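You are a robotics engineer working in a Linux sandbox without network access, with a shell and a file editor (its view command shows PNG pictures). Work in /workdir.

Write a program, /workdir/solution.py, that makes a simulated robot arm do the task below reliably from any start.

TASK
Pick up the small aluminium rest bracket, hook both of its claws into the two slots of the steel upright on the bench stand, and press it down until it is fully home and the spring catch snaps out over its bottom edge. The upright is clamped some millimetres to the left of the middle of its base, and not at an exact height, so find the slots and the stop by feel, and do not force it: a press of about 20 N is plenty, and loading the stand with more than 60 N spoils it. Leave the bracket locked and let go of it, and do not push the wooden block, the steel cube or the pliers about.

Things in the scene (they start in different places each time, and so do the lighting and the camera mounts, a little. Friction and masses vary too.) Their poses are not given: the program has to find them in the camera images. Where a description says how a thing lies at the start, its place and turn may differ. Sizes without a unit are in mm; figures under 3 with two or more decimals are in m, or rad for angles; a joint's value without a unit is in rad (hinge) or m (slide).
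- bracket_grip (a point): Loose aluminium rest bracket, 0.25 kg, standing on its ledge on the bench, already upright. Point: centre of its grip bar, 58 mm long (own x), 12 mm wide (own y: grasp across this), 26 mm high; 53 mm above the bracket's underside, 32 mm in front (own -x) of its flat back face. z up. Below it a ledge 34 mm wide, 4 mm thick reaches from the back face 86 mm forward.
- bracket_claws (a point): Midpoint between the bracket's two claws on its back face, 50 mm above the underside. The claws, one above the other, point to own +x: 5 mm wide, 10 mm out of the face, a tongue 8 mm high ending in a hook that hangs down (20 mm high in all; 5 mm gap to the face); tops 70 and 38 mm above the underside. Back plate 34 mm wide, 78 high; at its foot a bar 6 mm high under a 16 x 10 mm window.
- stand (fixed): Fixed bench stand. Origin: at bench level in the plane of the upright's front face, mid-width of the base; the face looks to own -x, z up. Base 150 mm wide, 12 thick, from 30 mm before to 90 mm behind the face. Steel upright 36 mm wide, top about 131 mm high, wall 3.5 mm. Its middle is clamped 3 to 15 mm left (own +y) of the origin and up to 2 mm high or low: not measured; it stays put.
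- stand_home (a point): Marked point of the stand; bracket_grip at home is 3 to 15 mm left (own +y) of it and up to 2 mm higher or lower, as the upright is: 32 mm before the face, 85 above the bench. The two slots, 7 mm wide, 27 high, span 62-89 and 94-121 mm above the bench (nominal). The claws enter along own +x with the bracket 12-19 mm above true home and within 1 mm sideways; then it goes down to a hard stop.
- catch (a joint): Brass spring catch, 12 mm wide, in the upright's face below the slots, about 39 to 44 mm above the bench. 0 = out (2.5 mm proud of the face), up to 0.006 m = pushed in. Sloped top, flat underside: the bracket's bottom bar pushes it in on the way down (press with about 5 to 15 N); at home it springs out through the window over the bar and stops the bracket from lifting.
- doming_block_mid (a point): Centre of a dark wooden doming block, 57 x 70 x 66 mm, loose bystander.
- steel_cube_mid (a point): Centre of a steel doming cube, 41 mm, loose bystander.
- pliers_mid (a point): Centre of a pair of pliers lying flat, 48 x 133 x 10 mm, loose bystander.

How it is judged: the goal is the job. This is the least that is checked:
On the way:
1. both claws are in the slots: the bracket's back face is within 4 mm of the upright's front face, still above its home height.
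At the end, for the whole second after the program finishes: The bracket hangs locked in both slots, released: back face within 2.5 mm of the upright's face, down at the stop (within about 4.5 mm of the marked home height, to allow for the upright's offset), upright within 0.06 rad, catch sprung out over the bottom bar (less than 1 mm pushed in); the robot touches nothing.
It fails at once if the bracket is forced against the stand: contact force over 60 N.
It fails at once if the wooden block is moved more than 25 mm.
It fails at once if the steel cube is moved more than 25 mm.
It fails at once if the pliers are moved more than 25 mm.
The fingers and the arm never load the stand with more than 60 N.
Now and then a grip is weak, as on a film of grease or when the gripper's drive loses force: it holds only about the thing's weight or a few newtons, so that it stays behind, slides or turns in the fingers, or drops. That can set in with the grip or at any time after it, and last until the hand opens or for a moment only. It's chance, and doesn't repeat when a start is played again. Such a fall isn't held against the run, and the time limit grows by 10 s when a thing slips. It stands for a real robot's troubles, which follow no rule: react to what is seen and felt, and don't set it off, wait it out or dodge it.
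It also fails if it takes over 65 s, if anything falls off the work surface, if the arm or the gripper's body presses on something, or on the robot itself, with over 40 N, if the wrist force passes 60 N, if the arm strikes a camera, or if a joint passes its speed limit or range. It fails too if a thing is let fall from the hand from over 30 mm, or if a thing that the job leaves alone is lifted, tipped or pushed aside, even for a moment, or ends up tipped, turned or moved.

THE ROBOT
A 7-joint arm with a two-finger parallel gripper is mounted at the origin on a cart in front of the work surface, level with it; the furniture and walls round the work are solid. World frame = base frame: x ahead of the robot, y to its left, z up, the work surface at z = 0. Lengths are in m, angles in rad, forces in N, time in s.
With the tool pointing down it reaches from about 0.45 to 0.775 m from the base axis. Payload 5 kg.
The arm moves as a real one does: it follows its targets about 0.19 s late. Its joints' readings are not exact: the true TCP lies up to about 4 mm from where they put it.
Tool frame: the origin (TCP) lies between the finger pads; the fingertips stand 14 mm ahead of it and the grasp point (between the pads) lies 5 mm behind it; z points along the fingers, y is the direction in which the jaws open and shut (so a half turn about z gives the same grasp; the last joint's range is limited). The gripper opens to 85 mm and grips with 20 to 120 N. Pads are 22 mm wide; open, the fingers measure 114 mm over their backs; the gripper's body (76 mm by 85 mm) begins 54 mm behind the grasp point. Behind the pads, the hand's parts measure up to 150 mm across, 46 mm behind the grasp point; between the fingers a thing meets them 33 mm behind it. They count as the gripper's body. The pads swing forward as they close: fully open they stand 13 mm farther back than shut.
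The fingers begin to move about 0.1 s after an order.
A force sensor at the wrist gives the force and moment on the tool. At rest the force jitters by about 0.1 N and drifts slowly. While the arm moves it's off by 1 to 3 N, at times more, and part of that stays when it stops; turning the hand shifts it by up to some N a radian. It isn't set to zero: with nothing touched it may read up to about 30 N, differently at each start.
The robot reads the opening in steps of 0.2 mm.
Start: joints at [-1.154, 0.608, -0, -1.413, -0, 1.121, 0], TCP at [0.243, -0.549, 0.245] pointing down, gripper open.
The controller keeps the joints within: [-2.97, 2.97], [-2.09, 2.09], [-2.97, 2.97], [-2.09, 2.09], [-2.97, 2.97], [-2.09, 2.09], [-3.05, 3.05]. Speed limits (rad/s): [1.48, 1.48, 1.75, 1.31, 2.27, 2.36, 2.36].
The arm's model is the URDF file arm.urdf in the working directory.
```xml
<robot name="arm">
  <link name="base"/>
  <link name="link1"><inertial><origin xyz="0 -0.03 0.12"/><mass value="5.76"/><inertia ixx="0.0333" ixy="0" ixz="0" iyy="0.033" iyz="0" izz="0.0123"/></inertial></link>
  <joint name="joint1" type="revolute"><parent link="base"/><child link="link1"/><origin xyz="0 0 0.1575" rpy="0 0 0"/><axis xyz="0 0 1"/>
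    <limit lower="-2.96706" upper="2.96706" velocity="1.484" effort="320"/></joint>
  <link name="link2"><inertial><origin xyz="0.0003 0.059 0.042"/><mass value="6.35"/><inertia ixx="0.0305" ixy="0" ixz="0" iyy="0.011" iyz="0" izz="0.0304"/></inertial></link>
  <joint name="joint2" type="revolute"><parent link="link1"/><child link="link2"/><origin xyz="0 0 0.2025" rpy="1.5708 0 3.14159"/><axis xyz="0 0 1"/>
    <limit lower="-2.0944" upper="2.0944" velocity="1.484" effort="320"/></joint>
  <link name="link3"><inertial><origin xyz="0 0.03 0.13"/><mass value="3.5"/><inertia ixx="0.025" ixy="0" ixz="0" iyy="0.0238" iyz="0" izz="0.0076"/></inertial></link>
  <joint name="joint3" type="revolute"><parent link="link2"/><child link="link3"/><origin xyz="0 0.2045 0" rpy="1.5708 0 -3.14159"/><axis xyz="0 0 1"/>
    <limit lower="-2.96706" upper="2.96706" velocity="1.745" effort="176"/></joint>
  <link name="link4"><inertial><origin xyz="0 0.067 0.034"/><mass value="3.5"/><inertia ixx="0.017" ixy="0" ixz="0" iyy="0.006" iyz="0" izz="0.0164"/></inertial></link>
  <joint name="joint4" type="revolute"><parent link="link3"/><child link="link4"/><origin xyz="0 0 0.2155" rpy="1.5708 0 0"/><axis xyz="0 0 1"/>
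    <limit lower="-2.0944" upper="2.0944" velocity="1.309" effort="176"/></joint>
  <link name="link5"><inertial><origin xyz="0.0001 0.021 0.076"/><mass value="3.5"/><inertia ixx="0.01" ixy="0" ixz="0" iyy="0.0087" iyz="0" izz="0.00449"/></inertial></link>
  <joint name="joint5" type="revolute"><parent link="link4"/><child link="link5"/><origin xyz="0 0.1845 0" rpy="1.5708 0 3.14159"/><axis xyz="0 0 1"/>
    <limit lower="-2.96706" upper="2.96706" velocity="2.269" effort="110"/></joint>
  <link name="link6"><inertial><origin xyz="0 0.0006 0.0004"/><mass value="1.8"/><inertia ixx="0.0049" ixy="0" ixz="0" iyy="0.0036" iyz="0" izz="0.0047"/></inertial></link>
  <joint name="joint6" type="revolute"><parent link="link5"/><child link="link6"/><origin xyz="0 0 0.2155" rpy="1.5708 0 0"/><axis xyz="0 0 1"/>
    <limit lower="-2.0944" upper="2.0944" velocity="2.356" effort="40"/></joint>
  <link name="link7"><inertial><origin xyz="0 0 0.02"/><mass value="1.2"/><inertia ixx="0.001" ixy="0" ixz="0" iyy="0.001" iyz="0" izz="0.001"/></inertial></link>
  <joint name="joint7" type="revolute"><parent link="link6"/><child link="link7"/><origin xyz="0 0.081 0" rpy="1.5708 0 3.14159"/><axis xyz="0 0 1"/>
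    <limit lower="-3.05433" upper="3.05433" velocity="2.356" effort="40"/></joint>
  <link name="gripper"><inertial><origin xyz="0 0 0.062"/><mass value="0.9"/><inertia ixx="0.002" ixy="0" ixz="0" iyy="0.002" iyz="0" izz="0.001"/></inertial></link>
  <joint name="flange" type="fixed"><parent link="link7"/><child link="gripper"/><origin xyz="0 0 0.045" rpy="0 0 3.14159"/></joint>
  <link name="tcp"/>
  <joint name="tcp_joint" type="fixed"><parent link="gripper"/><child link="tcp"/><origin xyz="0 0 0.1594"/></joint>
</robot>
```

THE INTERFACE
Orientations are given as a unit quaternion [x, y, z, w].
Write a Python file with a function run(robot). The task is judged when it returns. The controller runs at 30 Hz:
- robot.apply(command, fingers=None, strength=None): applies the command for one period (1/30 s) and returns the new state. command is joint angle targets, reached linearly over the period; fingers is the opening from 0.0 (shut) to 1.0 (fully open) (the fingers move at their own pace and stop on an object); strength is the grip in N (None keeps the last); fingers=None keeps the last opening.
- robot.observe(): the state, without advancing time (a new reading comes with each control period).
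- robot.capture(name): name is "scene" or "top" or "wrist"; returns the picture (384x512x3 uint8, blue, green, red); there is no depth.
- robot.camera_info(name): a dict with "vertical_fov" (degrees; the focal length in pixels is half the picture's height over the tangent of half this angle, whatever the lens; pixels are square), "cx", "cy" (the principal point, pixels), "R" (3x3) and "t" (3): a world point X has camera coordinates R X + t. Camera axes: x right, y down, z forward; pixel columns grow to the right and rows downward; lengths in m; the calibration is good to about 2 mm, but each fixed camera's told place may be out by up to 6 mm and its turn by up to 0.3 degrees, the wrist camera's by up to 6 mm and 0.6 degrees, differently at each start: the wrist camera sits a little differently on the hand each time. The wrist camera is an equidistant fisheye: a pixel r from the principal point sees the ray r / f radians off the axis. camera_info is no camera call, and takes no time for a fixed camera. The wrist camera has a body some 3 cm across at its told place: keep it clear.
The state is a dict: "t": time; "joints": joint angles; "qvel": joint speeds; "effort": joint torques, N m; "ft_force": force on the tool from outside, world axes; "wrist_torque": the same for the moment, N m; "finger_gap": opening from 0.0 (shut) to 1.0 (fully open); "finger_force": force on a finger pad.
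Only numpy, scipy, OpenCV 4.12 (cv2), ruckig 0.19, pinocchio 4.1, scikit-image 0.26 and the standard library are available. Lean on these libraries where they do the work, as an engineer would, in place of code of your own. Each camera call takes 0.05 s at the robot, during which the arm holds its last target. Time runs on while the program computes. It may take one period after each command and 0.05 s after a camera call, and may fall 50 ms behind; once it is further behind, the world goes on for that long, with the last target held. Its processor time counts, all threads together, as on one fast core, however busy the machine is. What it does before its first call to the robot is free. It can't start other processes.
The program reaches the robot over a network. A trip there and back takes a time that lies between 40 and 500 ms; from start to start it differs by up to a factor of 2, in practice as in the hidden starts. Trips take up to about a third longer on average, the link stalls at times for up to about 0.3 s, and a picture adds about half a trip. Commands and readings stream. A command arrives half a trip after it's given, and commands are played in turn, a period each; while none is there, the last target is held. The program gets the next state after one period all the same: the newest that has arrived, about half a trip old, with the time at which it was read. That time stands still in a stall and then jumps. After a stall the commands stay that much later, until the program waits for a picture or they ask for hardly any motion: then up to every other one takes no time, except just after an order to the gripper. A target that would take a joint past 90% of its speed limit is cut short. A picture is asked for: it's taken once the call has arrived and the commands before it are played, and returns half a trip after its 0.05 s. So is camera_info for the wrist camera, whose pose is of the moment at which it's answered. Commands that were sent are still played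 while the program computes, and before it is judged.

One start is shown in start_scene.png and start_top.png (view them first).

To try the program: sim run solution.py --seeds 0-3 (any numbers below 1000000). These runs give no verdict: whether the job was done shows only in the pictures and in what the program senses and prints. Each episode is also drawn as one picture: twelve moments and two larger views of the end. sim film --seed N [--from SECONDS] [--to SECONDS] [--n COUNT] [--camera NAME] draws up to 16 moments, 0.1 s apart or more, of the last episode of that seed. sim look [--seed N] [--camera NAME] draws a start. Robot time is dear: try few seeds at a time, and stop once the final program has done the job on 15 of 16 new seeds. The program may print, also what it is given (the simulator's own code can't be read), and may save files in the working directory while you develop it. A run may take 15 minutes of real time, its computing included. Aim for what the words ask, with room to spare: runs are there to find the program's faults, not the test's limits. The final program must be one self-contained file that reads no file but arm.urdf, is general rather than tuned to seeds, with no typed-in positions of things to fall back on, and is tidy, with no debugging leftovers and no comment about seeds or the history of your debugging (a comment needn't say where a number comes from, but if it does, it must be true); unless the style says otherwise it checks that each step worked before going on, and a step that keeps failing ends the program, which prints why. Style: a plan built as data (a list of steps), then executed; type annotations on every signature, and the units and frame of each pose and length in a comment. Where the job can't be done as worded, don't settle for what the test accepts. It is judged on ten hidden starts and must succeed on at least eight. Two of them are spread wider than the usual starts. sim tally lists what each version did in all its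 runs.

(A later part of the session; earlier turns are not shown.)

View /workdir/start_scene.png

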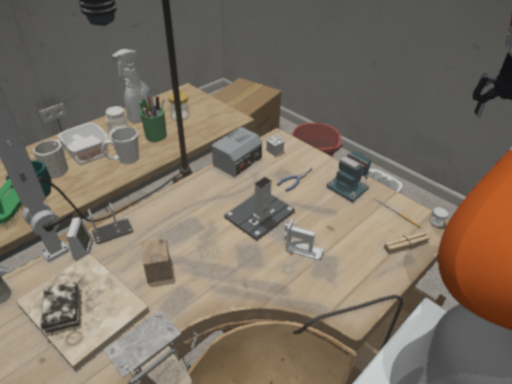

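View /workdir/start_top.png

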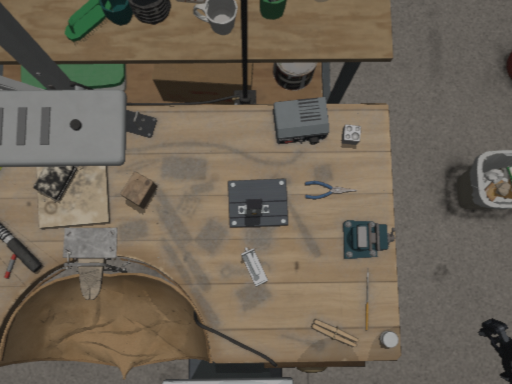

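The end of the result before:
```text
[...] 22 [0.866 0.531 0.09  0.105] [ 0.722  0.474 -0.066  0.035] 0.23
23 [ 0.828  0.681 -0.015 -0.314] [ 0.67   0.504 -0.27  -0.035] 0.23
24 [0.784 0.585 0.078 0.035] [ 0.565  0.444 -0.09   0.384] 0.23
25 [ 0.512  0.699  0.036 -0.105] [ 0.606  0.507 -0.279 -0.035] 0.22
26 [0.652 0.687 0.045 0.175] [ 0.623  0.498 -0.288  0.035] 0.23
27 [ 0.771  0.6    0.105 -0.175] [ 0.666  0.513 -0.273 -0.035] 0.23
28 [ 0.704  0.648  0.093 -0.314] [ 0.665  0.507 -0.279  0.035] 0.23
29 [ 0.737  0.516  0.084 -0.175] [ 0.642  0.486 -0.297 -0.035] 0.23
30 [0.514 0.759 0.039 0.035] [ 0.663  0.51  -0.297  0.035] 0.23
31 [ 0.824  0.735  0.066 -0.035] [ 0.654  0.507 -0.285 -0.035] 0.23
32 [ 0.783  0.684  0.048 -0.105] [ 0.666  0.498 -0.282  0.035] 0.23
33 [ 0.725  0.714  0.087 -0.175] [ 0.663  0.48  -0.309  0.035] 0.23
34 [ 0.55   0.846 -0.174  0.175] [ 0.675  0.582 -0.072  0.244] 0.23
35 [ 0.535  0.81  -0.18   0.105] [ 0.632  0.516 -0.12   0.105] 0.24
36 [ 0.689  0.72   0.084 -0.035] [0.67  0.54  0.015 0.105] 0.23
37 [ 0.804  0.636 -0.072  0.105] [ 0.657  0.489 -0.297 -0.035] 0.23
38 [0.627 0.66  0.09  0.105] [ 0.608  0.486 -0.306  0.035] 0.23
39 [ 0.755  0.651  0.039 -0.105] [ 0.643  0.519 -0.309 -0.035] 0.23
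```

```bash
cd /workdir; cat > dev/coarse.py <<'EOF'
import numpy as np, cv2
def chroma(im):
    f=im.astype(np.float32)+2
    return np.log(f[...,2]/f[...,0])
RES=0.003; X0,Y0=0.30,-0.45; NX,NY=190,300
def plan(im,info,z):
    f=192/np.tan(np.radians(info['vertical_fov'])/2)
    x,y=np.meshgrid(X0+RES*np.arange(NX),Y0+RES*np.arange(NY),indexing='ij')
    P=np.stack([x,y,np.full_like(x,z)],-1)@np.array(info['R']).T+info['t']
    return cv2.remap(im,(f*P[...,0]/P[...,2]+info['cx']).astype(np.float32),(f*P[...,1]/P[...,2]+info['cy']).astype(np.float32),cv2.INTER_LINEAR,borderMode=cv2.BORDER_REPLICATE)
def rect(fg,bg,L,W,rim,dots=None):
    n=int(np.hypot(L/2+rim,W/2+rim)/RES)+2
    x,y=np.meshgrid(RES*np.arange(-n,n+1),RES*np.arange(-n,n+1),indexing='ij')
    best=[];S=[]
    A=np.radians(np.arange(-90,90,5))
    for a in A:
        u=np.abs(x*np.cos(a)+y*np.sin(a))-L/2; v=np.abs(-x*np.sin(a)+y*np.cos(a))-W/2
        d=np.maximum(u,v); i=np.clip(.5-d/RES,0,1); o=np.clip(.5-(d-rim)/RES,0,1)-i
        s=cv2.filter2D(fg,-1,(i/i.sum()).astype(np.float32))*(1-cv2.filter2D(bg,-1,(o/o.sum()).astype(np.float32)))
        S.append(s)
    S=np.array(S); k=np.unravel_index(S.argmax(),S.shape); r=S.max(0); r[max(0,k[1]-20):k[1]+20,max(0,k[2]-20):k[2]+20]=0
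    return S[k],X0+RES*k[1],Y0+RES*k[2],A[k[0]],r.max()
def find(im,info):
    c=chroma(im); g=im.astype(np.float32).mean(2)
    w=np.median(plan(c,info,0)[40:150,60:240]); gw=np.median(plan(g,info,0)[40:150,60:240])
    r=c-w
    notwood=np.clip((-r-0.2)/0.15,0,1).astype(np.float32)
    neutral=notwood*np.clip((r+0.9)/0.15,0,1)
    dark=np.clip((0.85-g/gw)/0.15,0,1); light=np.clip((g/gw-0.3)/0.5,0,1)
    return (rect(plan(neutral*dark,info,0.012),plan(notwood,info,0.012),.12,.15,.012), rect(plan(neutral*light,info,0.02),plan(notwood,info,0.02),.092,.036,.015)),w
if __name__=='__main__':
    import pickle,time
    o,v,l=pickle.load(open('dev/ex0.pkl','rb'))
    for s in range(40):
        t=time.time();(a,b),w=find(cv2.imread(f'dev/top/{s}.png'),o['top'][1]); print(s,np.round(a,3),np.round(b,3),round(w,2),round(time.time()-t,2))
EOF
python3 dev/coarse.py
```

```text
0 [ 0.837  0.729  0.087 -0.349  0.404] [ 0.523  0.801 -0.144  0.087  0.45 ] 0.32 0.42
1 [0.869 0.711 0.168 0.349 0.397] [ 0.666  0.609 -0.093 -0.611  0.46 ] 0.38 0.37
2 [ 0.849  0.699  0.075 -0.262  0.413] [ 0.647  0.45  -0.123  0.     0.486] 0.34 0.39
3 [0.813 0.711 0.048 0.087 0.4  ] [ 0.621  0.549 -0.102 -0.175  0.474] 0.31 0.37
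4 [ 0.857  0.597  0.033 -0.262  0.41 ] [ 0.704  0.45  -0.036  0.175  0.537] 0.32 0.38
5 [ 0.822  0.747  0.015 -0.087  0.409] [ 0.833  0.549 -0.09   0.436  0.53 ] 0.37 0.36
6 [0.524 0.672 0.048 0.262 0.309] [ 0.477  0.816 -0.129  0.087  0.476] 0.3 0.39
7 [ 0.837  0.69   0.093 -0.175  0.415] [0.628 0.435 0.036 0.349 0.454] 0.32 0.39
8 [ 0.834  0.63  -0.021  0.262  0.403] [ 0.83   0.477 -0.213  0.087  0.63 ] 0.4 0.38
9 [0.829 0.681 0.057 0.175 0.407] [ 0.581  0.528 -0.072  0.262  0.538] 0.33 0.39
10 [ 0.601  0.663  0.039 -0.175  0.326] [ 0.607  0.429 -0.057  0.436  0.504] 0.33 0.39
11 [ 0.843  0.552 -0.027 -0.349  0.397] [ 0.509  0.789 -0.135  0.087  0.473] 0.31 0.38
12 [ 0.813  0.723  0.111 -0.262  0.394] [ 0.6    0.555 -0.177  0.175  0.561] 0.31 0.35
13 [ 0.696  0.714  0.069 -0.175  0.358] [ 0.629  0.51  -0.081  0.524  0.467] 0.31 0.37
14 [0.821 0.582 0.09  0.262 0.393] [ 0.782  0.549 -0.18  -0.262  0.52 ] 0.33 0.38
15 [ 0.543  0.615  0.012 -0.349  0.324] [ 0.52   0.813 -0.138  0.087  0.458] 0.33 0.38
16 [ 0.823  0.714  0.075 -0.087  0.394] [ 0.659  0.552 -0.117  0.349  0.496] 0.33 0.37
17 [ 0.69   0.582 -0.069 -0.087  0.373] [ 0.764  0.45  -0.162 -0.698  0.476] 0.4 0.37
18 [ 0.825  0.63   0.042 -0.262  0.394] [ 0.672  0.471 -0.105 -0.349  0.532] 0.33 0.37
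19 [ 0.515  0.687  0.081 -0.262  0.338] [ 0.718  0.465 -0.018  0.611  0.57 ] 0.32 0.38
20 [0.657 0.594 0.042 0.    0.343] [ 0.492  0.81  -0.111  0.087  0.416] 0.3 0.37
21 [ 0.527  0.663  0.051 -0.349  0.352] [ 0.572  0.789 -0.123  0.087  0.561] 0.3 0.37
22 [0.852 0.531 0.09  0.087 0.417] [ 0.821  0.474 -0.066  0.087  0.548] 0.35 0.37
23 [ 0.833  0.681 -0.015 -0.262  0.401] [ 0.63   0.483 -0.057  0.262  0.524] 0.36 0.37
24 [0.838 0.585 0.078 0.    0.415] [ 0.65   0.444 -0.09   0.349  0.441] 0.32 0.37
25 [ 0.506  0.699  0.036 -0.087  0.3  ] [ 0.468  0.813 -0.12   0.087  0.438] 0.32 0.37
26 [0.72  0.687 0.045 0.175 0.378] [ 0.544  0.804 -0.123  0.087  0.521] 0.28 0.36
27 [ 0.841  0.6    0.105 -0.175  0.411] [ 0.623  0.45  -0.141  0.436  0.479] 0.33 0.36
28 [ 0.796  0.648  0.093 -0.262  0.391] [ 0.458  0.81  -0.105  0.087  0.449] 0.28 0.38
29 [ 0.817  0.516  0.084 -0.175  0.41 ] [ 0.543  0.789 -0.132  0.087  0.542] 0.35 0.37
30 [0.508 0.759 0.039 0.087 0.339] [ 0.641  0.558 -0.06   0.175  0.476] 0.3 0.37
31 [0.795 0.735 0.066 0.    0.399] [ 0.73   0.441 -0.129 -0.262  0.504] 0.33 0.37
32 [ 0.82   0.684  0.048 -0.087  0.401] [ 0.518  0.804 -0.117  0.087  0.427] 0.27 0.36
33 [ 0.811  0.714  0.087 -0.175  0.405] [ 0.478  0.786 -0.141  0.087  0.446] 0.27 0.38
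34 [0.441 0.69  0.054 0.175 0.346] [ 0.793  0.582 -0.072  0.262  0.479] 0.37 0.39
35 [0.532 0.696 0.111 0.349 0.345] [ 0.76   0.516 -0.12   0.087  0.59 ] 0.33 0.37
36 [ 0.746  0.72   0.084 -0.087  0.39 ] [0.781 0.54  0.015 0.087 0.578] 0.36 0.36
37 [ 0.837  0.636 -0.072  0.087  0.405] [ 0.562  0.381 -0.177 -0.436  0.554] 0.32 0.37
38 [0.707 0.66  0.09  0.087 0.386] [ 0.593  0.468 -0.078  0.     0.587] 0.32 0.36
39 [ 0.819  0.651  0.039 -0.087  0.403] [ 0.766  0.522 -0.159  0.     0.477] 0.32 0.36
```

```bash
cd /workdir && cat > dev/explore2.py <<'EOF'
import numpy as np, pinocchio as pin, pickle, cv2
from scipy.spatial.transform import Rotation as Rot
np.set_printoptions(precision=4,suppress=True,linewidth=150)
M=pin.buildModelFromUrdf('arm.urdf'); D=M.createData(); F=M.getFrameId('tcp')
def fk(q):
    pin.framesForwardKinematics(M,D,np.array(q)); return D.oMf[F].homogeneous.copy()
def ik(T,q):
    q=np.array(q)
    for _ in range(100):
        c=fk(q); e=np.r_[T[:3,3]-c[:3,3],pin.log3(T[:3,:3]@c[:3,:3].T)]
        if np.abs(e).max()<1e-7: break
        J=pin.computeFrameJacobian(M,D,q,F,pin.LOCAL_WORLD_ALIGNED)[:,[0,1,3,4,5,6]]
        d=np.linalg.solve(J,e); q[[0,1,3,4,5,6]]+=d*min(1,0.3/np.abs(d).max())
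    return q
def pose(p,yaw,tilt=0):
    T=np.eye(4); T[:3,:3]=(Rot.from_euler('z',yaw)*Rot.from_euler('y',tilt)*Rot.from_euler('x',np.pi)).as_matrix(); T[:3,3]=p; return T
def off(p,yaw,d): return np.array(p)+Rot.from_euler('z',yaw).apply(d)
def run(robot):
    s=robot.observe(); q=np.array(s['joints'])
    out={n:(robot.capture(n),robot.camera_info(n)) for n in ['top','scene','wrist']}
    log=[]; views=[]
    def go(T,dur=None,f=None,snap=True):
        nonlocal q
        g=ik(T,q); n=int(30*(dur or max(.8,np.abs(g-q).max()/0.8)))
        for k in range(1,n+14):
            u=min(1,k/n); c=q+(g-q)*(3*u*u-2*u**3); s=robot.apply(c,f,120); log.append((c,s))
        q=g
        if snap: views.append((robot.capture('wrist'),robot.camera_info('wrist'),robot.observe()))
        print(len(views)-1,round(s['t'],2),s['ft_force'],s['finger_gap'],s['finger_force'],q)
    by=.262; b=off((0.528,-0.072,0),by,(.008,0,0)); sy=.175; st=off((.681,.057,0),sy,(-.03,0,0))
    go(pose(off(b,by,(-.03,0,.14)),by))
    go(pose(off(b,by+1.57,(0.02,0,.115)),by+1.57,0.5))
    go(pose(off(b,by-1.57,(0.02,0,.115)),by-1.57,0.5))
    go(pose(off(b,by,(0.03,0,.12)),by,0.4))
    go(pose(off(b,by,(-0.10,0,.12)),by,-0.5))
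    go(pose(off(st,sy,(-0.13,0,.13)),sy,-0.6))
    go(pose(off(st,sy,(-0.13,0,.2)),sy,0))
    go(pose(off(st,sy,(-0.04,0,.2)),sy,0))
    go(pose(off(st,sy+1.57,(0.03,0,.19)),sy+1.57,0.3))
    go(pose(off(b,by,(0,0,.15)),by),f=.6,snap=False)
    go(pose(off(b,by,(0,0,.053)),by),1.5)
    go(pose(off(b,by,(0,0,.053)),by),.8,f=0)
    for dz in (.0527,.0524,.0521): go(pose(off(b,by,(0,0,dz)),by),.3,snap=False)
    go(pose(off(b,by,(0,0,.1005)),by),1)
    go(pose(off(st,sy,(-.08,0.009,.1005)),sy),1.5)
    go(pose(off(st,sy,(-.06,0.009,.1005)),sy),1)
    out['top2']=(robot.capture('top'),robot.camera_info('top'));out['scene2']=(robot.capture('scene'),robot.camera_info('scene'))
    pickle.dump((out,views,log),open('/workdir/dev/ex1.pkl','wb'))
EOF
sim run dev/explore2.py --seeds 9;  python3 -c "
import pickle,cv2,numpy as np
o,v,l=pickle.load(open('dev/ex1.pkl','rb'))
ims=[x[0] for x in v]+[o['top2'][0],o['scene2'][0]]
while len(ims)%4: ims.append(ims[0]*0)
cv2.imwrite('m.png',np.vstack([np.hstack(ims[i:i+4]) for i in range(0,len(ims),4)]))
"
```

View /workdir/m.png

```text
seed 9: ran (35.82 s)
  peaks (forces smoothed over 0.04 s; joint_speed as a share of its limit): {'wrist_N': 48.34, 'joint_speed': 0.8}
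  printed:
    0 2.12 [ -7.9948  -3.8359 -11.5338] 1.000983606557377 0.0 [-0.1521  0.5847  0.     -1.7785 -0.      0.7784 -0.4141]
    1 3.74 [-10.035   -4.7174 -11.7467] 1.000983606557377 0.0 [ 0.1633  0.679   0.     -1.8249 -0.7774  0.7481 -1.0573]
    2 6.59 [ -7.8487  -4.9985 -11.596 ] 1.000983606557377 0.0 [-0.3667  0.865   0.     -1.4366  0.4314  1.1858  0.7069]
    3 8.45 [ -8.4358  -4.0387 -11.9579] 1.000983606557377 0.0 [-0.0496  0.946   0.     -1.2155 -0.1223  1.3642 -0.2632]
    4 11.5 [ -8.6695  -4.5692 -10.7746] 1.000983606557377 0.0 [-0.4041  0.4423  0.     -2.3038  1.6037  0.3009 -2.209 ]
    5 13.38 [ -8.9909  -4.102  -11.0097] 1.000983606557377 0.0 [ 0.003   0.4944  0.     -2.2207  2.6118  0.1924 -2.7623]
    6 17.49 [ -8.1616  -4.0615 -10.8116] 1.000983606557377 0.0 [ 0.0556  0.5102  0.     -1.7076 -0.      0.9238 -0.1194]
    7 18.95 [ -8.364   -4.0509 -10.8585] 1.000983606557377 0.0 [ 0.0731  0.6881  0.     -1.4035 -0.      1.05   -0.1019]
    8 21.13 [ -9.8795  -4.5165 -11.8464] 1.000983606557377 0.0 [ 0.2546  0.7986  0.     -1.2682 -0.3331  1.1221 -1.3377]
    8 22.94 [ -8.8527  -3.784  -11.5352] 0.6001873536299765 0.0 [-0.1298  0.6162  0.     -1.6866 -0.      0.8388 -0.3918]
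    9 24.88 [ -8.5317  -4.1039 -10.9857] 0.6001873536299765 0.0 [-0.1298  0.7875  0.     -1.7022 -0.      0.6519 -0.3918]
    10 26.34 [-10.4749  -3.909    1.5359] 0.11480093676814988 116.93589448928833 [-0.1298  0.7875  0.     -1.7022 -0.      0.6519 -0.3918]
    10 27.28 [-13.6274  -3.4463  12.8397] 0.11480093676814988 118.17455649375916 [-0.1298  0.788   0.     -1.7022 -0.      0.6514 -0.3918]
    10 28.02 [-16.6998  -2.9237  24.4424] 0.11480093676814988 119.90364074707031 [-0.1298  0.7886  0.     -1.7022 -0.      0.6508 -0.3918]
    10 28.75 [-19.7099  -2.6517  36.0114] 0.11480093676814988 121.63910508155823 [-0.1298  0.7892  0.     -1.7021 -0.      0.6503 -0.3918]
    11 30.18 [ -8.1318  -3.925  -14.4068] 0.11480093676814988 116.67926788330078 [-0.1298  0.6999  0.     -1.7016 -0.      0.7401 -0.3918]
    12 32.34 [ -8.3839  -4.0139 -14.8741] 0.11480093676814988 116.68795466423035 [ 0.0816  0.7542  0.     -1.5928 -0.      0.7947 -0.0934]
    13 34.01 [ -8.6579  -4.3417 -14.2333] 0.11480093676814988 116.69017195701599 [ 0.0848  0.7886  0.     -1.5236 -0.      0.8294 -0.0902]
seed 9 drawn, picture: /workdir/pics/film_2_9.png
1 run
```

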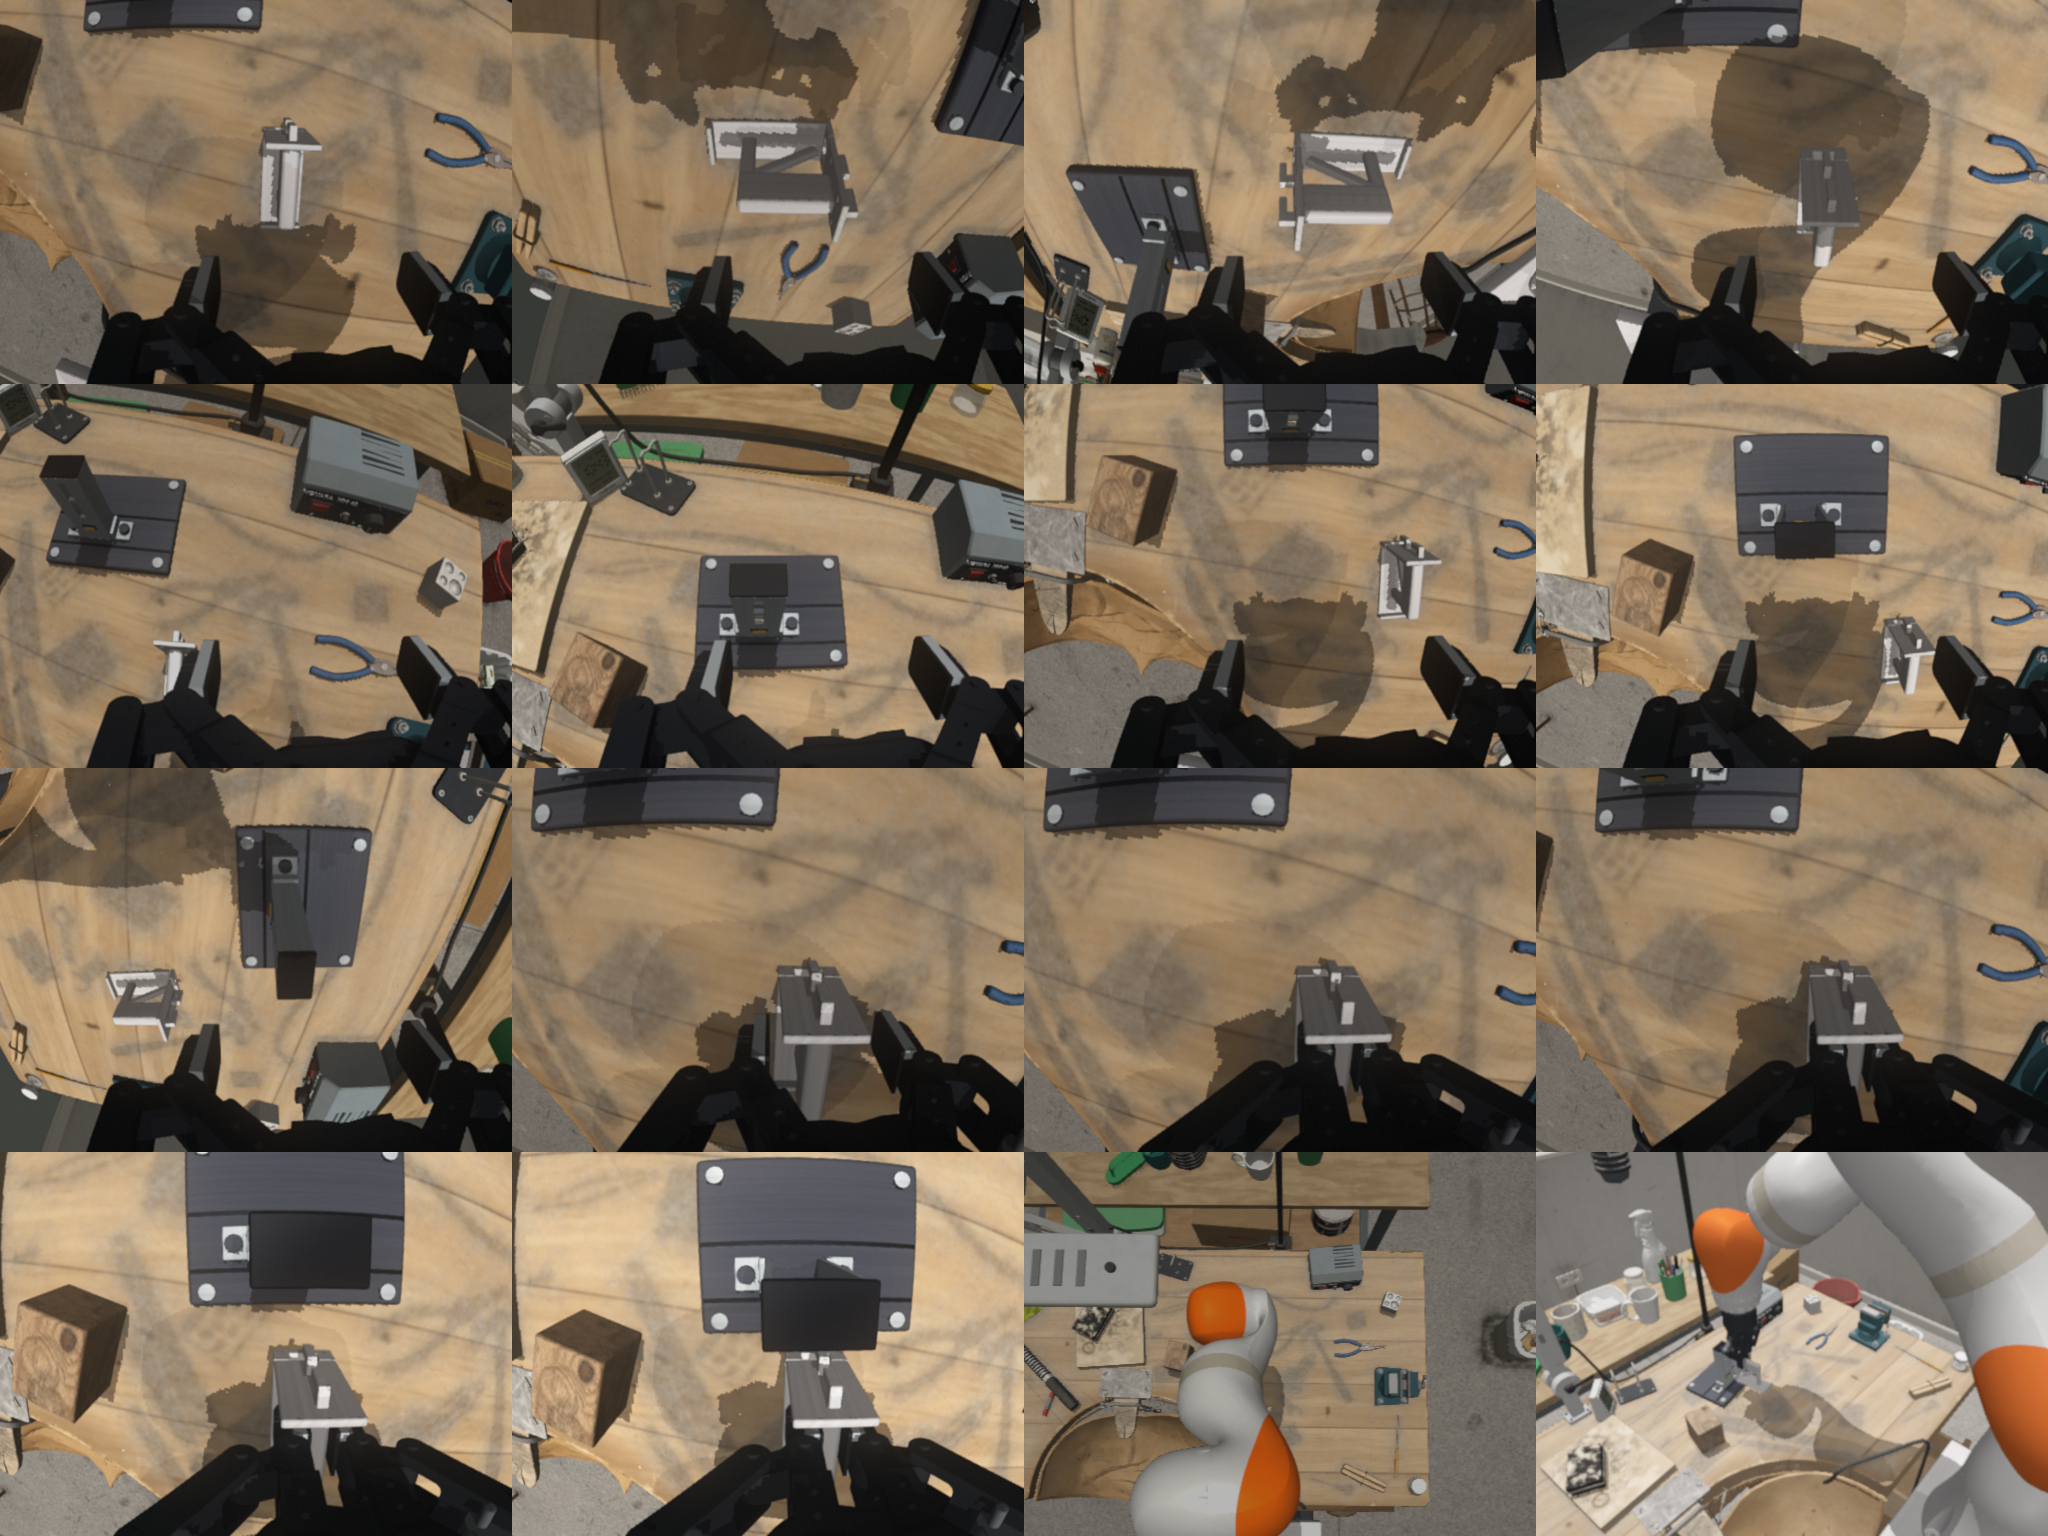

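```bash
cd /workdir; cat > dev/t2.py <<'EOF'
import pickle,cv2,numpy as np,sys
sys.path.insert(0,'dev')
from explore2 import fk
o,v,l=pickle.load(open('dev/ex1.pkl','rb'))
def crop(i,x,y,w=170,h=140,k=4,g=1): return cv2.resize((255*(v[i][0][y:y+h,x:x+w]/255)**g).astype(np.uint8),None,fx=k,fy=k,interpolation=cv2.INTER_CUBIC)
a=[crop(1,185,105),crop(2,235,120),crop(3,210,135),crop(11,225,180,g=.7),crop(5,175,155,g=.5),crop(13,220,100,g=.5)]
cv2.imwrite('m.png',np.vstack([np.hstack(a[:3]),np.hstack(a[3:])]))
for x in v[:3]+v[-2:]:
    i=x[1]; C=np.eye(4); C[:3,:3]=i['R']; C[:3,3]=i['t']; print(i['vertical_fov'],i['cx'],i['cy']);print((np.linalg.inv(fk(x[2]['joints']))@np.linalg.inv(C))[:3].round(5))
for c,s in l:
    if 25<s['t']<29.6: print(round(s['t'],3),(fk(c)[:3,3]*1e3).round(2),(fk(s['joints'])[:3,3]*1e3).round(2),s['ft_force'].round(1),round(s['finger_gap'],3),round(s['finger_force'],1))
EOF
python3 dev/t2.py
```

View /workdir/m.png

```text
60.43919941381597 258.3246240093337 191.88315006551042
[[ 0.0004 -0.9484 -0.3172  0.0802]
 [ 1.      0.0001  0.0008 -0.022 ]
 [-0.0007 -0.3172  0.9484 -0.129 ]]
60.43919941381597 258.3246240093337 191.88315006551042
[[ 0.0004 -0.9484 -0.3172  0.0802]
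 [ 1.      0.0002  0.0008 -0.022 ]
 [-0.0007 -0.3172  0.9484 -0.129 ]]
60.43919941381597 258.3246240093337 191.88315006551042
[[ 0.0004 -0.9484 -0.3172  0.0802]
 [ 1.      0.0002  0.0008 -0.022 ]
 [-0.0007 -0.3172  0.9484 -0.129 ]]
60.43919941381597 258.3246240093337 191.88315006551042
[[ 0.0004 -0.9484 -0.3172  0.0802]
 [ 1.      0.0002  0.0008 -0.022 ]
 [-0.0007 -0.3172  0.9484 -0.129 ]]
60.43919941381597 258.3246240093337 191.88315006551042
[[ 0.0004 -0.9484 -0.3172  0.0802]
 [ 1.      0.0002  0.0008 -0.022 ]
 [-0.0007 -0.3172  0.9484 -0.129 ]]
25.142 [535.73 -69.93  53.  ] [535.73 -69.93  53.01] [ -8.7  -4.  -10.9] 0.6 0.0
25.167 [535.73 -69.93  53.  ] [535.73 -69.93  53.01] [ -8.6  -4.1 -11. ] 0.6 0.0
25.208 [535.73 -69.93  53.  ] [535.73 -69.93  53.  ] [ -8.6  -3.9 -11. ] 0.6 0.0
25.233 [535.73 -69.93  53.  ] [535.73 -69.92  53.  ] [ -8.5  -4.  -10.9] 0.6 0.0
25.267 [535.73 -69.93  53.  ] [535.73 -69.93  53.  ] [ -8.6  -4.  -11.1] 0.6 0.0
25.308 [535.73 -69.93  53.  ] [535.73 -69.93  53.  ] [ -8.6  -4.2 -11. ] 0.546 0.0
25.342 [535.73 -69.93  53.  ] [535.73 -69.93  53.  ] [ -8.6  -4.  -10.9] 0.487 0.0
25.375 [535.73 -69.93  53.  ] [535.73 -69.93  53.  ] [ -8.5  -3.8 -11.1] 0.431 0.0
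25.408 [535.73 -69.93  53.  ] [535.73 -69.93  53.  ] [ -8.8  -4.  -11.2] 0.373 0.0
25.442 [535.73 -69.93  53.  ] [535.73 -69.93  53.  ] [ -8.5  -4.  -10.8] 0.312 0.0
25.475 [535.73 -69.93  53.  ] [535.73 -69.93  53.  ] [ -8.5  -4.1 -11. ] 0.254 0.0
25.5 [535.73 -69.93  53.  ] [535.71 -69.87  53.01] [ -8.   -3.2 -10.5] 0.209 0.0
25.525 [535.73 -69.93  53.  ] [535.72 -69.87  53.01] [-8.8 -2.1 -9.7] 0.167 0.7
25.525 [535.73 -69.93  53.  ] [535.72 -69.87  53.01] [-8.8 -2.1 -9.7] 0.167 0.7
25.608 [535.73 -69.93  53.  ] [535.88 -69.94  53.29] [-10.2  -3.9   1.3] 0.115 116.9
25.633 [535.73 -69.93  53.  ] [535.88 -69.94  53.28] [-10.6  -3.7   1.6] 0.115 116.9
25.675 [535.73 -69.93  53.  ] [535.88 -69.94  53.29] [-10.3  -4.    1.5] 0.115 116.9
25.7 [535.73 -69.93  53.  ] [535.88 -69.94  53.29] [-10.4  -3.9   1.6] 0.115 116.9
25.733 [535.73 -69.93  53.  ] [535.88 -69.94  53.29] [-10.4  -4.1   1.4] 0.115 116.9
25.758 [535.73 -69.93  53.  ] [535.88 -69.94  53.29] [-10.4  -3.9   1.6] 0.115 116.9
25.8 [535.73 -69.93  53.  ] [535.88 -69.94  53.29] [-10.5  -3.8   1.3] 0.115 116.9
25.842 [535.73 -69.93  53.  ] [535.88 -69.94  53.29] [-10.6  -4.    1.3] 0.115 116.9
25.875 [535.73 -69.93  53.  ] [535.88 -69.94  53.29] [-10.5  -4.    1.4] 0.115 116.9
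25.9 [535.73 -69.93  53.  ] [535.87 -69.94  53.29] [-10.2  -4.    1.4] 0.115 116.9
25.942 [535.73 -69.93  53.  ] [535.88 -69.93  53.29] [-10.4  -4.    1.3] 0.115 116.9
25.967 [535.73 -69.93  53.  ] [535.88 -69.94  53.29] [-10.4  -3.9   1.4] 0.115 116.9
26.008 [535.73 -69.93  53.  ] [535.88 -69.94  53.28] [-10.5  -3.8   1.6] 0.115 116.9
26.042 [535.73 -69.93  53.  ] [535.88 -69.94  53.28] [-10.5  -4.    1.4] 0.115 116.9
26.067 [535.73 -69.93  53.  ] [535.87 -69.94  53.28] [-10.6  -4.    1.4] 0.115 116.9
26.067 [535.73 -69.93  53.  ] [535.87 -69.94  53.28] [-10.6  -4.    1.4] 0.115 116.9
26.067 [535.73 -69.93  53.  ] [535.87 -69.94  53.28] [-10.6  -4.    1.4] 0.115 116.9
26.067 [535.73 -69.93  53.  ] [535.87 -69.94  53.28] [-10.6  -4.    1.4] 0.115 116.9
26.067 [535.73 -69.93  53.  ] [535.87 -69.94  53.28] [-10.6  -4.    1.4] 0.115 116.9
26.242 [535.73 -69.93  53.  ] [535.87 -69.94  53.28] [-10.4  -3.9   1.5] 0.115 116.9
26.267 [535.73 -69.93  53.  ] [535.88 -69.94  53.29] [-10.4  -4.    1.5] 0.115 116.9
26.308 [535.73 -69.93  53.  ] [535.88 -69.94  53.28] [-10.3  -3.8   1.4] 0.115 116.9
26.342 [535.73 -69.93  53.  ] [535.88 -69.93  53.28] [-10.5  -3.9   1.5] 0.115 116.9
26.583 [535.73 -69.93  52.99] [535.88 -69.94  53.29] [-10.5  -3.8   1.4] 0.115 116.9
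26.617 [535.73 -69.93  52.96] [535.88 -69.94  53.29] [-10.4  -3.8   1.2] 0.115 116.9
26.65 [535.73 -69.93  52.92] [535.88 -69.94  53.29] [-10.5  -3.9   1.5] 0.115 116.9
26.683 [535.73 -69.93  52.87] [535.88 -69.94  53.29] [-10.3  -4.    1.5] 0.115 116.9
26.717 [535.73 -69.93  52.83] [535.88 -69.93  53.28] [-10.6  -3.8   1.6] 0.115 116.9
26.742 [535.73 -69.93  52.78] [535.88 -69.94  53.28] [-10.7  -3.9   1.9] 0.115 117.0
26.783 [535.73 -69.93  52.74] [535.88 -69.94  53.28] [-10.9  -3.9   2.7] 0.115 117.0
26.808 [535.73 -69.93  52.71] [535.88 -69.94  53.27] [-11.   -4.1   3.5] 0.115 117.0
26.85 [535.73 -69.93  52.7 ] [535.88 -69.94  53.27] [-11.3  -3.6   5. ] 0.115 117.1
26.883 [535.73 -69.93  52.7 ] [535.89 -69.94  53.26] [-11.7  -3.7   6.3] 0.115 117.2
26.917 [535.73 -69.93  52.7 ] [535.89 -69.95  53.25] [-12.   -3.8   7.9] 0.115 117.4
26.95 [535.73 -69.93  52.7 ] [535.9  -69.94  53.24] [-12.4  -3.6   9.3] 0.115 117.6
26.975 [535.73 -69.93  52.7 ] [535.9  -69.95  53.24] [-12.9  -3.5  10. ] 0.115 117.8
27.017 [535.73 -69.93  52.7 ] [535.9  -69.95  53.23] [-13.2  -3.7  11.1] 0.115 117.9
27.05 [535.73 -69.93  52.7 ] [535.91 -69.95  53.23] [-13.3  -3.6  11.8] 0.115 118.0
27.083 [535.73 -69.93  52.7 ] [535.9  -69.95  53.22] [-13.4  -3.5  12.3] 0.115 118.1
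27.117 [535.73 -69.93  52.7 ] [535.91 -69.95  53.22] [-13.5  -3.6  12.5] 0.115 118.1
27.15 [535.73 -69.93  52.7 ] [535.91 -69.94  53.22] [-13.6  -3.5  12.7] 0.115 118.1
27.183 [535.73 -69.93  52.7 ] [535.91 -69.95  53.22] [-13.6  -3.6  12.7] 0.115 118.1
27.217 [535.73 -69.93  52.7 ] [535.91 -69.95  53.22] [-13.7  -3.4  12.8] 0.115 118.2
27.25 [535.73 -69.93  52.7 ] [535.91 -69.95  53.22] [-13.8  -3.5  12.9] 0.115 118.2
27.283 [535.73 -69.93  52.7 ] [535.91 -69.95  53.22] [-13.6  -3.4  12.8] 0.115 118.2
27.308 [535.73 -69.93  52.69] [535.91 -69.95  53.22] [-14.   -3.4  13.2] 0.115 118.2
27.342 [535.73 -69.93  52.66] [535.91 -69.95  53.22] [-13.9  -3.4  13. ] 0.115 118.2
27.375 [535.73 -69.93  52.62] [535.91 -69.95  53.22] [-13.8  -3.4  13.2] 0.115 118.2
27.417 [535.73 -69.93  52.57] [535.91 -69.95  53.22] [-13.8  -3.4  13.1] 0.115 118.2
27.45 [535.73 -69.93  52.53] [535.91 -69.95  53.22] [-13.9  -3.4  13.1] 0.115 118.2
27.483 [535.73 -69.93  52.48] [535.91 -69.95  53.21] [-13.9  -3.3  13.6] 0.115 118.3
27.508 [535.73 -69.93  52.44] [535.91 -69.95  53.21] [-14.   -3.4  14.1] 0.115 118.3
27.55 [535.73 -69.93  52.41] [535.91 -69.95  53.21] [-14.2  -3.6  15.3] 0.115 118.5
27.575 [535.73 -69.93  52.4 ] [535.92 -69.95  53.2 ] [-14.5  -3.3  16.3] 0.115 118.7
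27.608 [535.73 -69.93  52.4 ] [535.92 -69.95  53.19] [-14.8  -3.4  17.6] 0.115 118.9
27.65 [535.73 -69.93  52.4 ] [535.93 -69.95  53.18] [-15.3  -3.2  19.5] 0.115 119.1
27.683 [535.73 -69.93  52.4 ] [535.93 -69.95  53.17] [-15.6  -3.2  20.9] 0.115 119.3
27.708 [535.73 -69.93  52.4 ] [535.94 -69.95  53.17] [-16.   -3.2  21.6] 0.115 119.5
27.742 [535.73 -69.93  52.4 ] [535.94 -69.95  53.17] [-16.   -3.3  22.7] 0.115 119.6
27.775 [535.73 -69.93  52.4 ] [535.94 -69.95  53.16] [-16.1  -3.   23.2] 0.115 119.7
27.808 [535.73 -69.93  52.4 ] [535.94 -69.95  53.16] [-16.4  -3.1  23.6] 0.115 119.8
27.85 [535.73 -69.93  52.4 ] [535.95 -69.95  53.16] [-16.4  -3.   24. ] 0.115 119.8
27.875 [535.73 -69.93  52.4 ] [535.94 -69.95  53.15] [-16.7  -3.   24. ] 0.115 119.8
27.917 [535.73 -69.93  52.4 ] [535.95 -69.95  53.16] [-16.6  -3.1  24.5] 0.115 119.9
27.942 [535.73 -69.93  52.4 ] [535.95 -69.95  53.15] [-16.5  -3.2  24.4] 0.115 119.9
27.975 [535.73 -69.93  52.4 ] [535.95 -69.95  53.15] [-16.7  -3.   24.5] 0.115 119.9
28.017 [535.73 -69.93  52.4 ] [535.94 -69.95  53.15] [-16.7  -2.9  24.4] 0.115 119.9
28.05 [535.73 -69.93  52.39] [535.95 -69.95  53.15] [-16.5  -2.8  24.5] 0.115 119.9
28.075 [535.73 -69.93  52.36] [535.95 -69.95  53.15] [-16.9  -3.3  24.6] 0.115 119.9
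28.117 [535.73 -69.93  52.32] [535.95 -69.95  53.16] [-16.8  -3.   24.5] 0.115 119.9
28.15 [535.73 -69.93  52.27] [535.95 -69.95  53.15] [-16.8  -3.1  24.5] 0.115 119.9
28.183 [535.73 -69.93  52.23] [535.95 -69.95  53.15] [-16.9  -3.   24.6] 0.115 119.9
28.217 [535.73 -69.93  52.18] [535.95 -69.95  53.15] [-16.8  -3.   25. ] 0.115 120.0
28.25 [535.73 -69.93  52.14] [535.95 -69.95  53.14] [-17.   -2.8  25.7] 0.115 120.1
28.283 [535.73 -69.93  52.11] [535.95 -69.95  53.14] [-17.4  -2.9  26.8] 0.115 120.2
28.308 [535.73 -69.93  52.1 ] [535.96 -69.95  53.13] [-17.4  -2.8  28. ] 0.115 120.4
28.35 [535.73 -69.93  52.1 ] [535.96 -69.95  53.13] [-18.   -2.8  29.5] 0.115 120.7
28.383 [535.73 -69.93  52.1 ] [535.96 -69.95  53.11] [-18.1  -2.8  31.1] 0.115 120.9
28.408 [535.73 -69.93  52.1 ] [535.97 -69.95  53.11] [-18.3  -2.8  32.2] 0.115 121.0
28.442 [535.73 -69.93  52.1 ] [535.98 -69.95  53.1 ] [-18.8  -3.   33.3] 0.115 121.2
28.475 [535.73 -69.93  52.1 ] [535.98 -69.96  53.1 ] [-19.2  -2.5  34.2] 0.115 121.4
28.508 [535.73 -69.93  52.1 ] [535.98 -69.95  53.1 ] [-19.3  -2.7  34.9] 0.115 121.4
28.55 [535.73 -69.93  52.1 ] [535.99 -69.96  53.09] [-19.5  -2.9  35.2] 0.115 121.5
28.583 [535.73 -69.93  52.1 ] [535.99 -69.96  53.09] [-19.4  -2.5  35.4] 0.115 121.6
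28.617 [535.73 -69.93  52.1 ] [535.99 -69.95  53.09] [-19.5  -2.4  35.7] 0.115 121.6
28.65 [535.73 -69.93  52.1 ] [535.99 -69.96  53.09] [-19.5  -2.7  35.7] 0.115 121.6
28.683 [535.73 -69.93  52.1 ] [535.99 -69.95  53.09] [-19.6  -2.6  35.9] 0.115 121.6
28.717 [535.73 -69.93  52.1 ] [535.99 -69.95  53.09] [-19.6  -2.5  36. ] 0.115 121.6
28.75 [535.73 -69.93  52.1 ] [535.99 -69.96  53.09] [-19.7  -2.7  36. ] 0.115 121.6
28.775 [535.73 -69.93  52.26] [536.   -69.95  53.09] [-19.7  -2.6  36. ] 0.115 121.6
28.817 [535.75 -69.93  52.72] [535.99 -69.95  53.09] [-19.8  -2.6  36. ] 0.115 121.6
28.85 [535.79 -69.94  53.45] [535.99 -69.96  53.09] [-19.7  -2.5  36. ] 0.115 121.6
28.875 [535.83 -69.94  54.45] [535.99 -69.96  53.09] [-19.7  -2.7  36.2] 0.115 121.6
28.917 [535.87 -69.95  55.68] [535.98 -69.95  53.1 ] [-19.3  -2.7  34.2] 0.115 121.6
28.942 [535.93 -69.95  57.13] [535.95 -69.95  53.12] [-18.8  -2.7  30.2] 0.115 121.4
28.975 [535.98 -69.96  58.77] [535.93 -69.95  53.19] [-16.6  -2.8  20. ] 0.115 120.1
29.008 [536.04 -69.97  60.59] [535.88 -69.94  53.29] [-12.7  -3.7   2.2] 0.115 117.5
29.05 [536.09 -69.98  62.55] [535.82 -69.92  53.53] [ -8.9  -3.9 -14.5] 0.115 116.7
29.083 [536.14 -69.98  64.64] [535.76 -69.92  54.02] [ -8.5  -4.  -15. ] 0.115 116.7
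29.108 [536.18 -69.99  66.85] [535.74 -69.92  54.61] [ -8.1  -4.1 -14.8] 0.115 116.7
29.142 [536.22 -69.99  69.13] [535.75 -69.93  55.62] [ -8.2  -4.3 -14.7] 0.115 116.7
29.183 [536.24 -70.    71.49] [535.79 -69.93  57.21] [ -8.4  -3.9 -14.6] 0.115 116.7
29.217 [536.26 -70.    73.88] [535.84 -69.94  58.7 ] [ -8.7  -4.2 -14.9] 0.115 116.7
29.25 [536.26 -70.    76.3 ] [535.9  -69.95  60.36] [ -8.6  -4.2 -14.7] 0.115 116.7
29.283 [536.26 -70.    78.72] [535.96 -69.96  62.18] [ -8.5  -4.1 -15.1] 0.115 116.7
29.308 [536.24 -70.    81.11] [535.99 -69.96  63.62] [ -8.7  -4.3 -15.4] 0.115 116.7
29.342 [536.22 -69.99  83.46] [536.04 -69.97  65.66] [ -8.9  -4.3 -14.8] 0.115 116.7
29.383 [536.18 -69.99  85.75] [536.09 -69.97  68.34] [ -8.2  -4.2 -14.4] 0.115 116.7
29.417 [536.14 -69.98  87.95] [536.12 -69.98  70.57] [ -8.1  -3.7 -14.7] 0.115 116.7
29.45 [536.09 -69.98  90.05] [536.15 -69.98  72.86] [ -8.5  -3.8 -14.3] 0.115 116.7
29.475 [536.04 -69.97  92.01] [536.16 -69.98  74.59] [ -8.2  -4.8 -14.5] 0.115 116.7
29.508 [535.98 -69.96  93.83] [536.17 -69.98  76.91] [ -8.4  -4.6 -14.8] 0.115 116.7
29.55 [535.93 -69.95  95.47] [536.16 -69.99  79.81] [ -8.8  -4.7 -14.2] 0.115 116.7
29.575 [535.87 -69.95  96.92] [536.16 -69.98  81.53] [ -8.3  -4.8 -14.2] 0.115 116.7
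```

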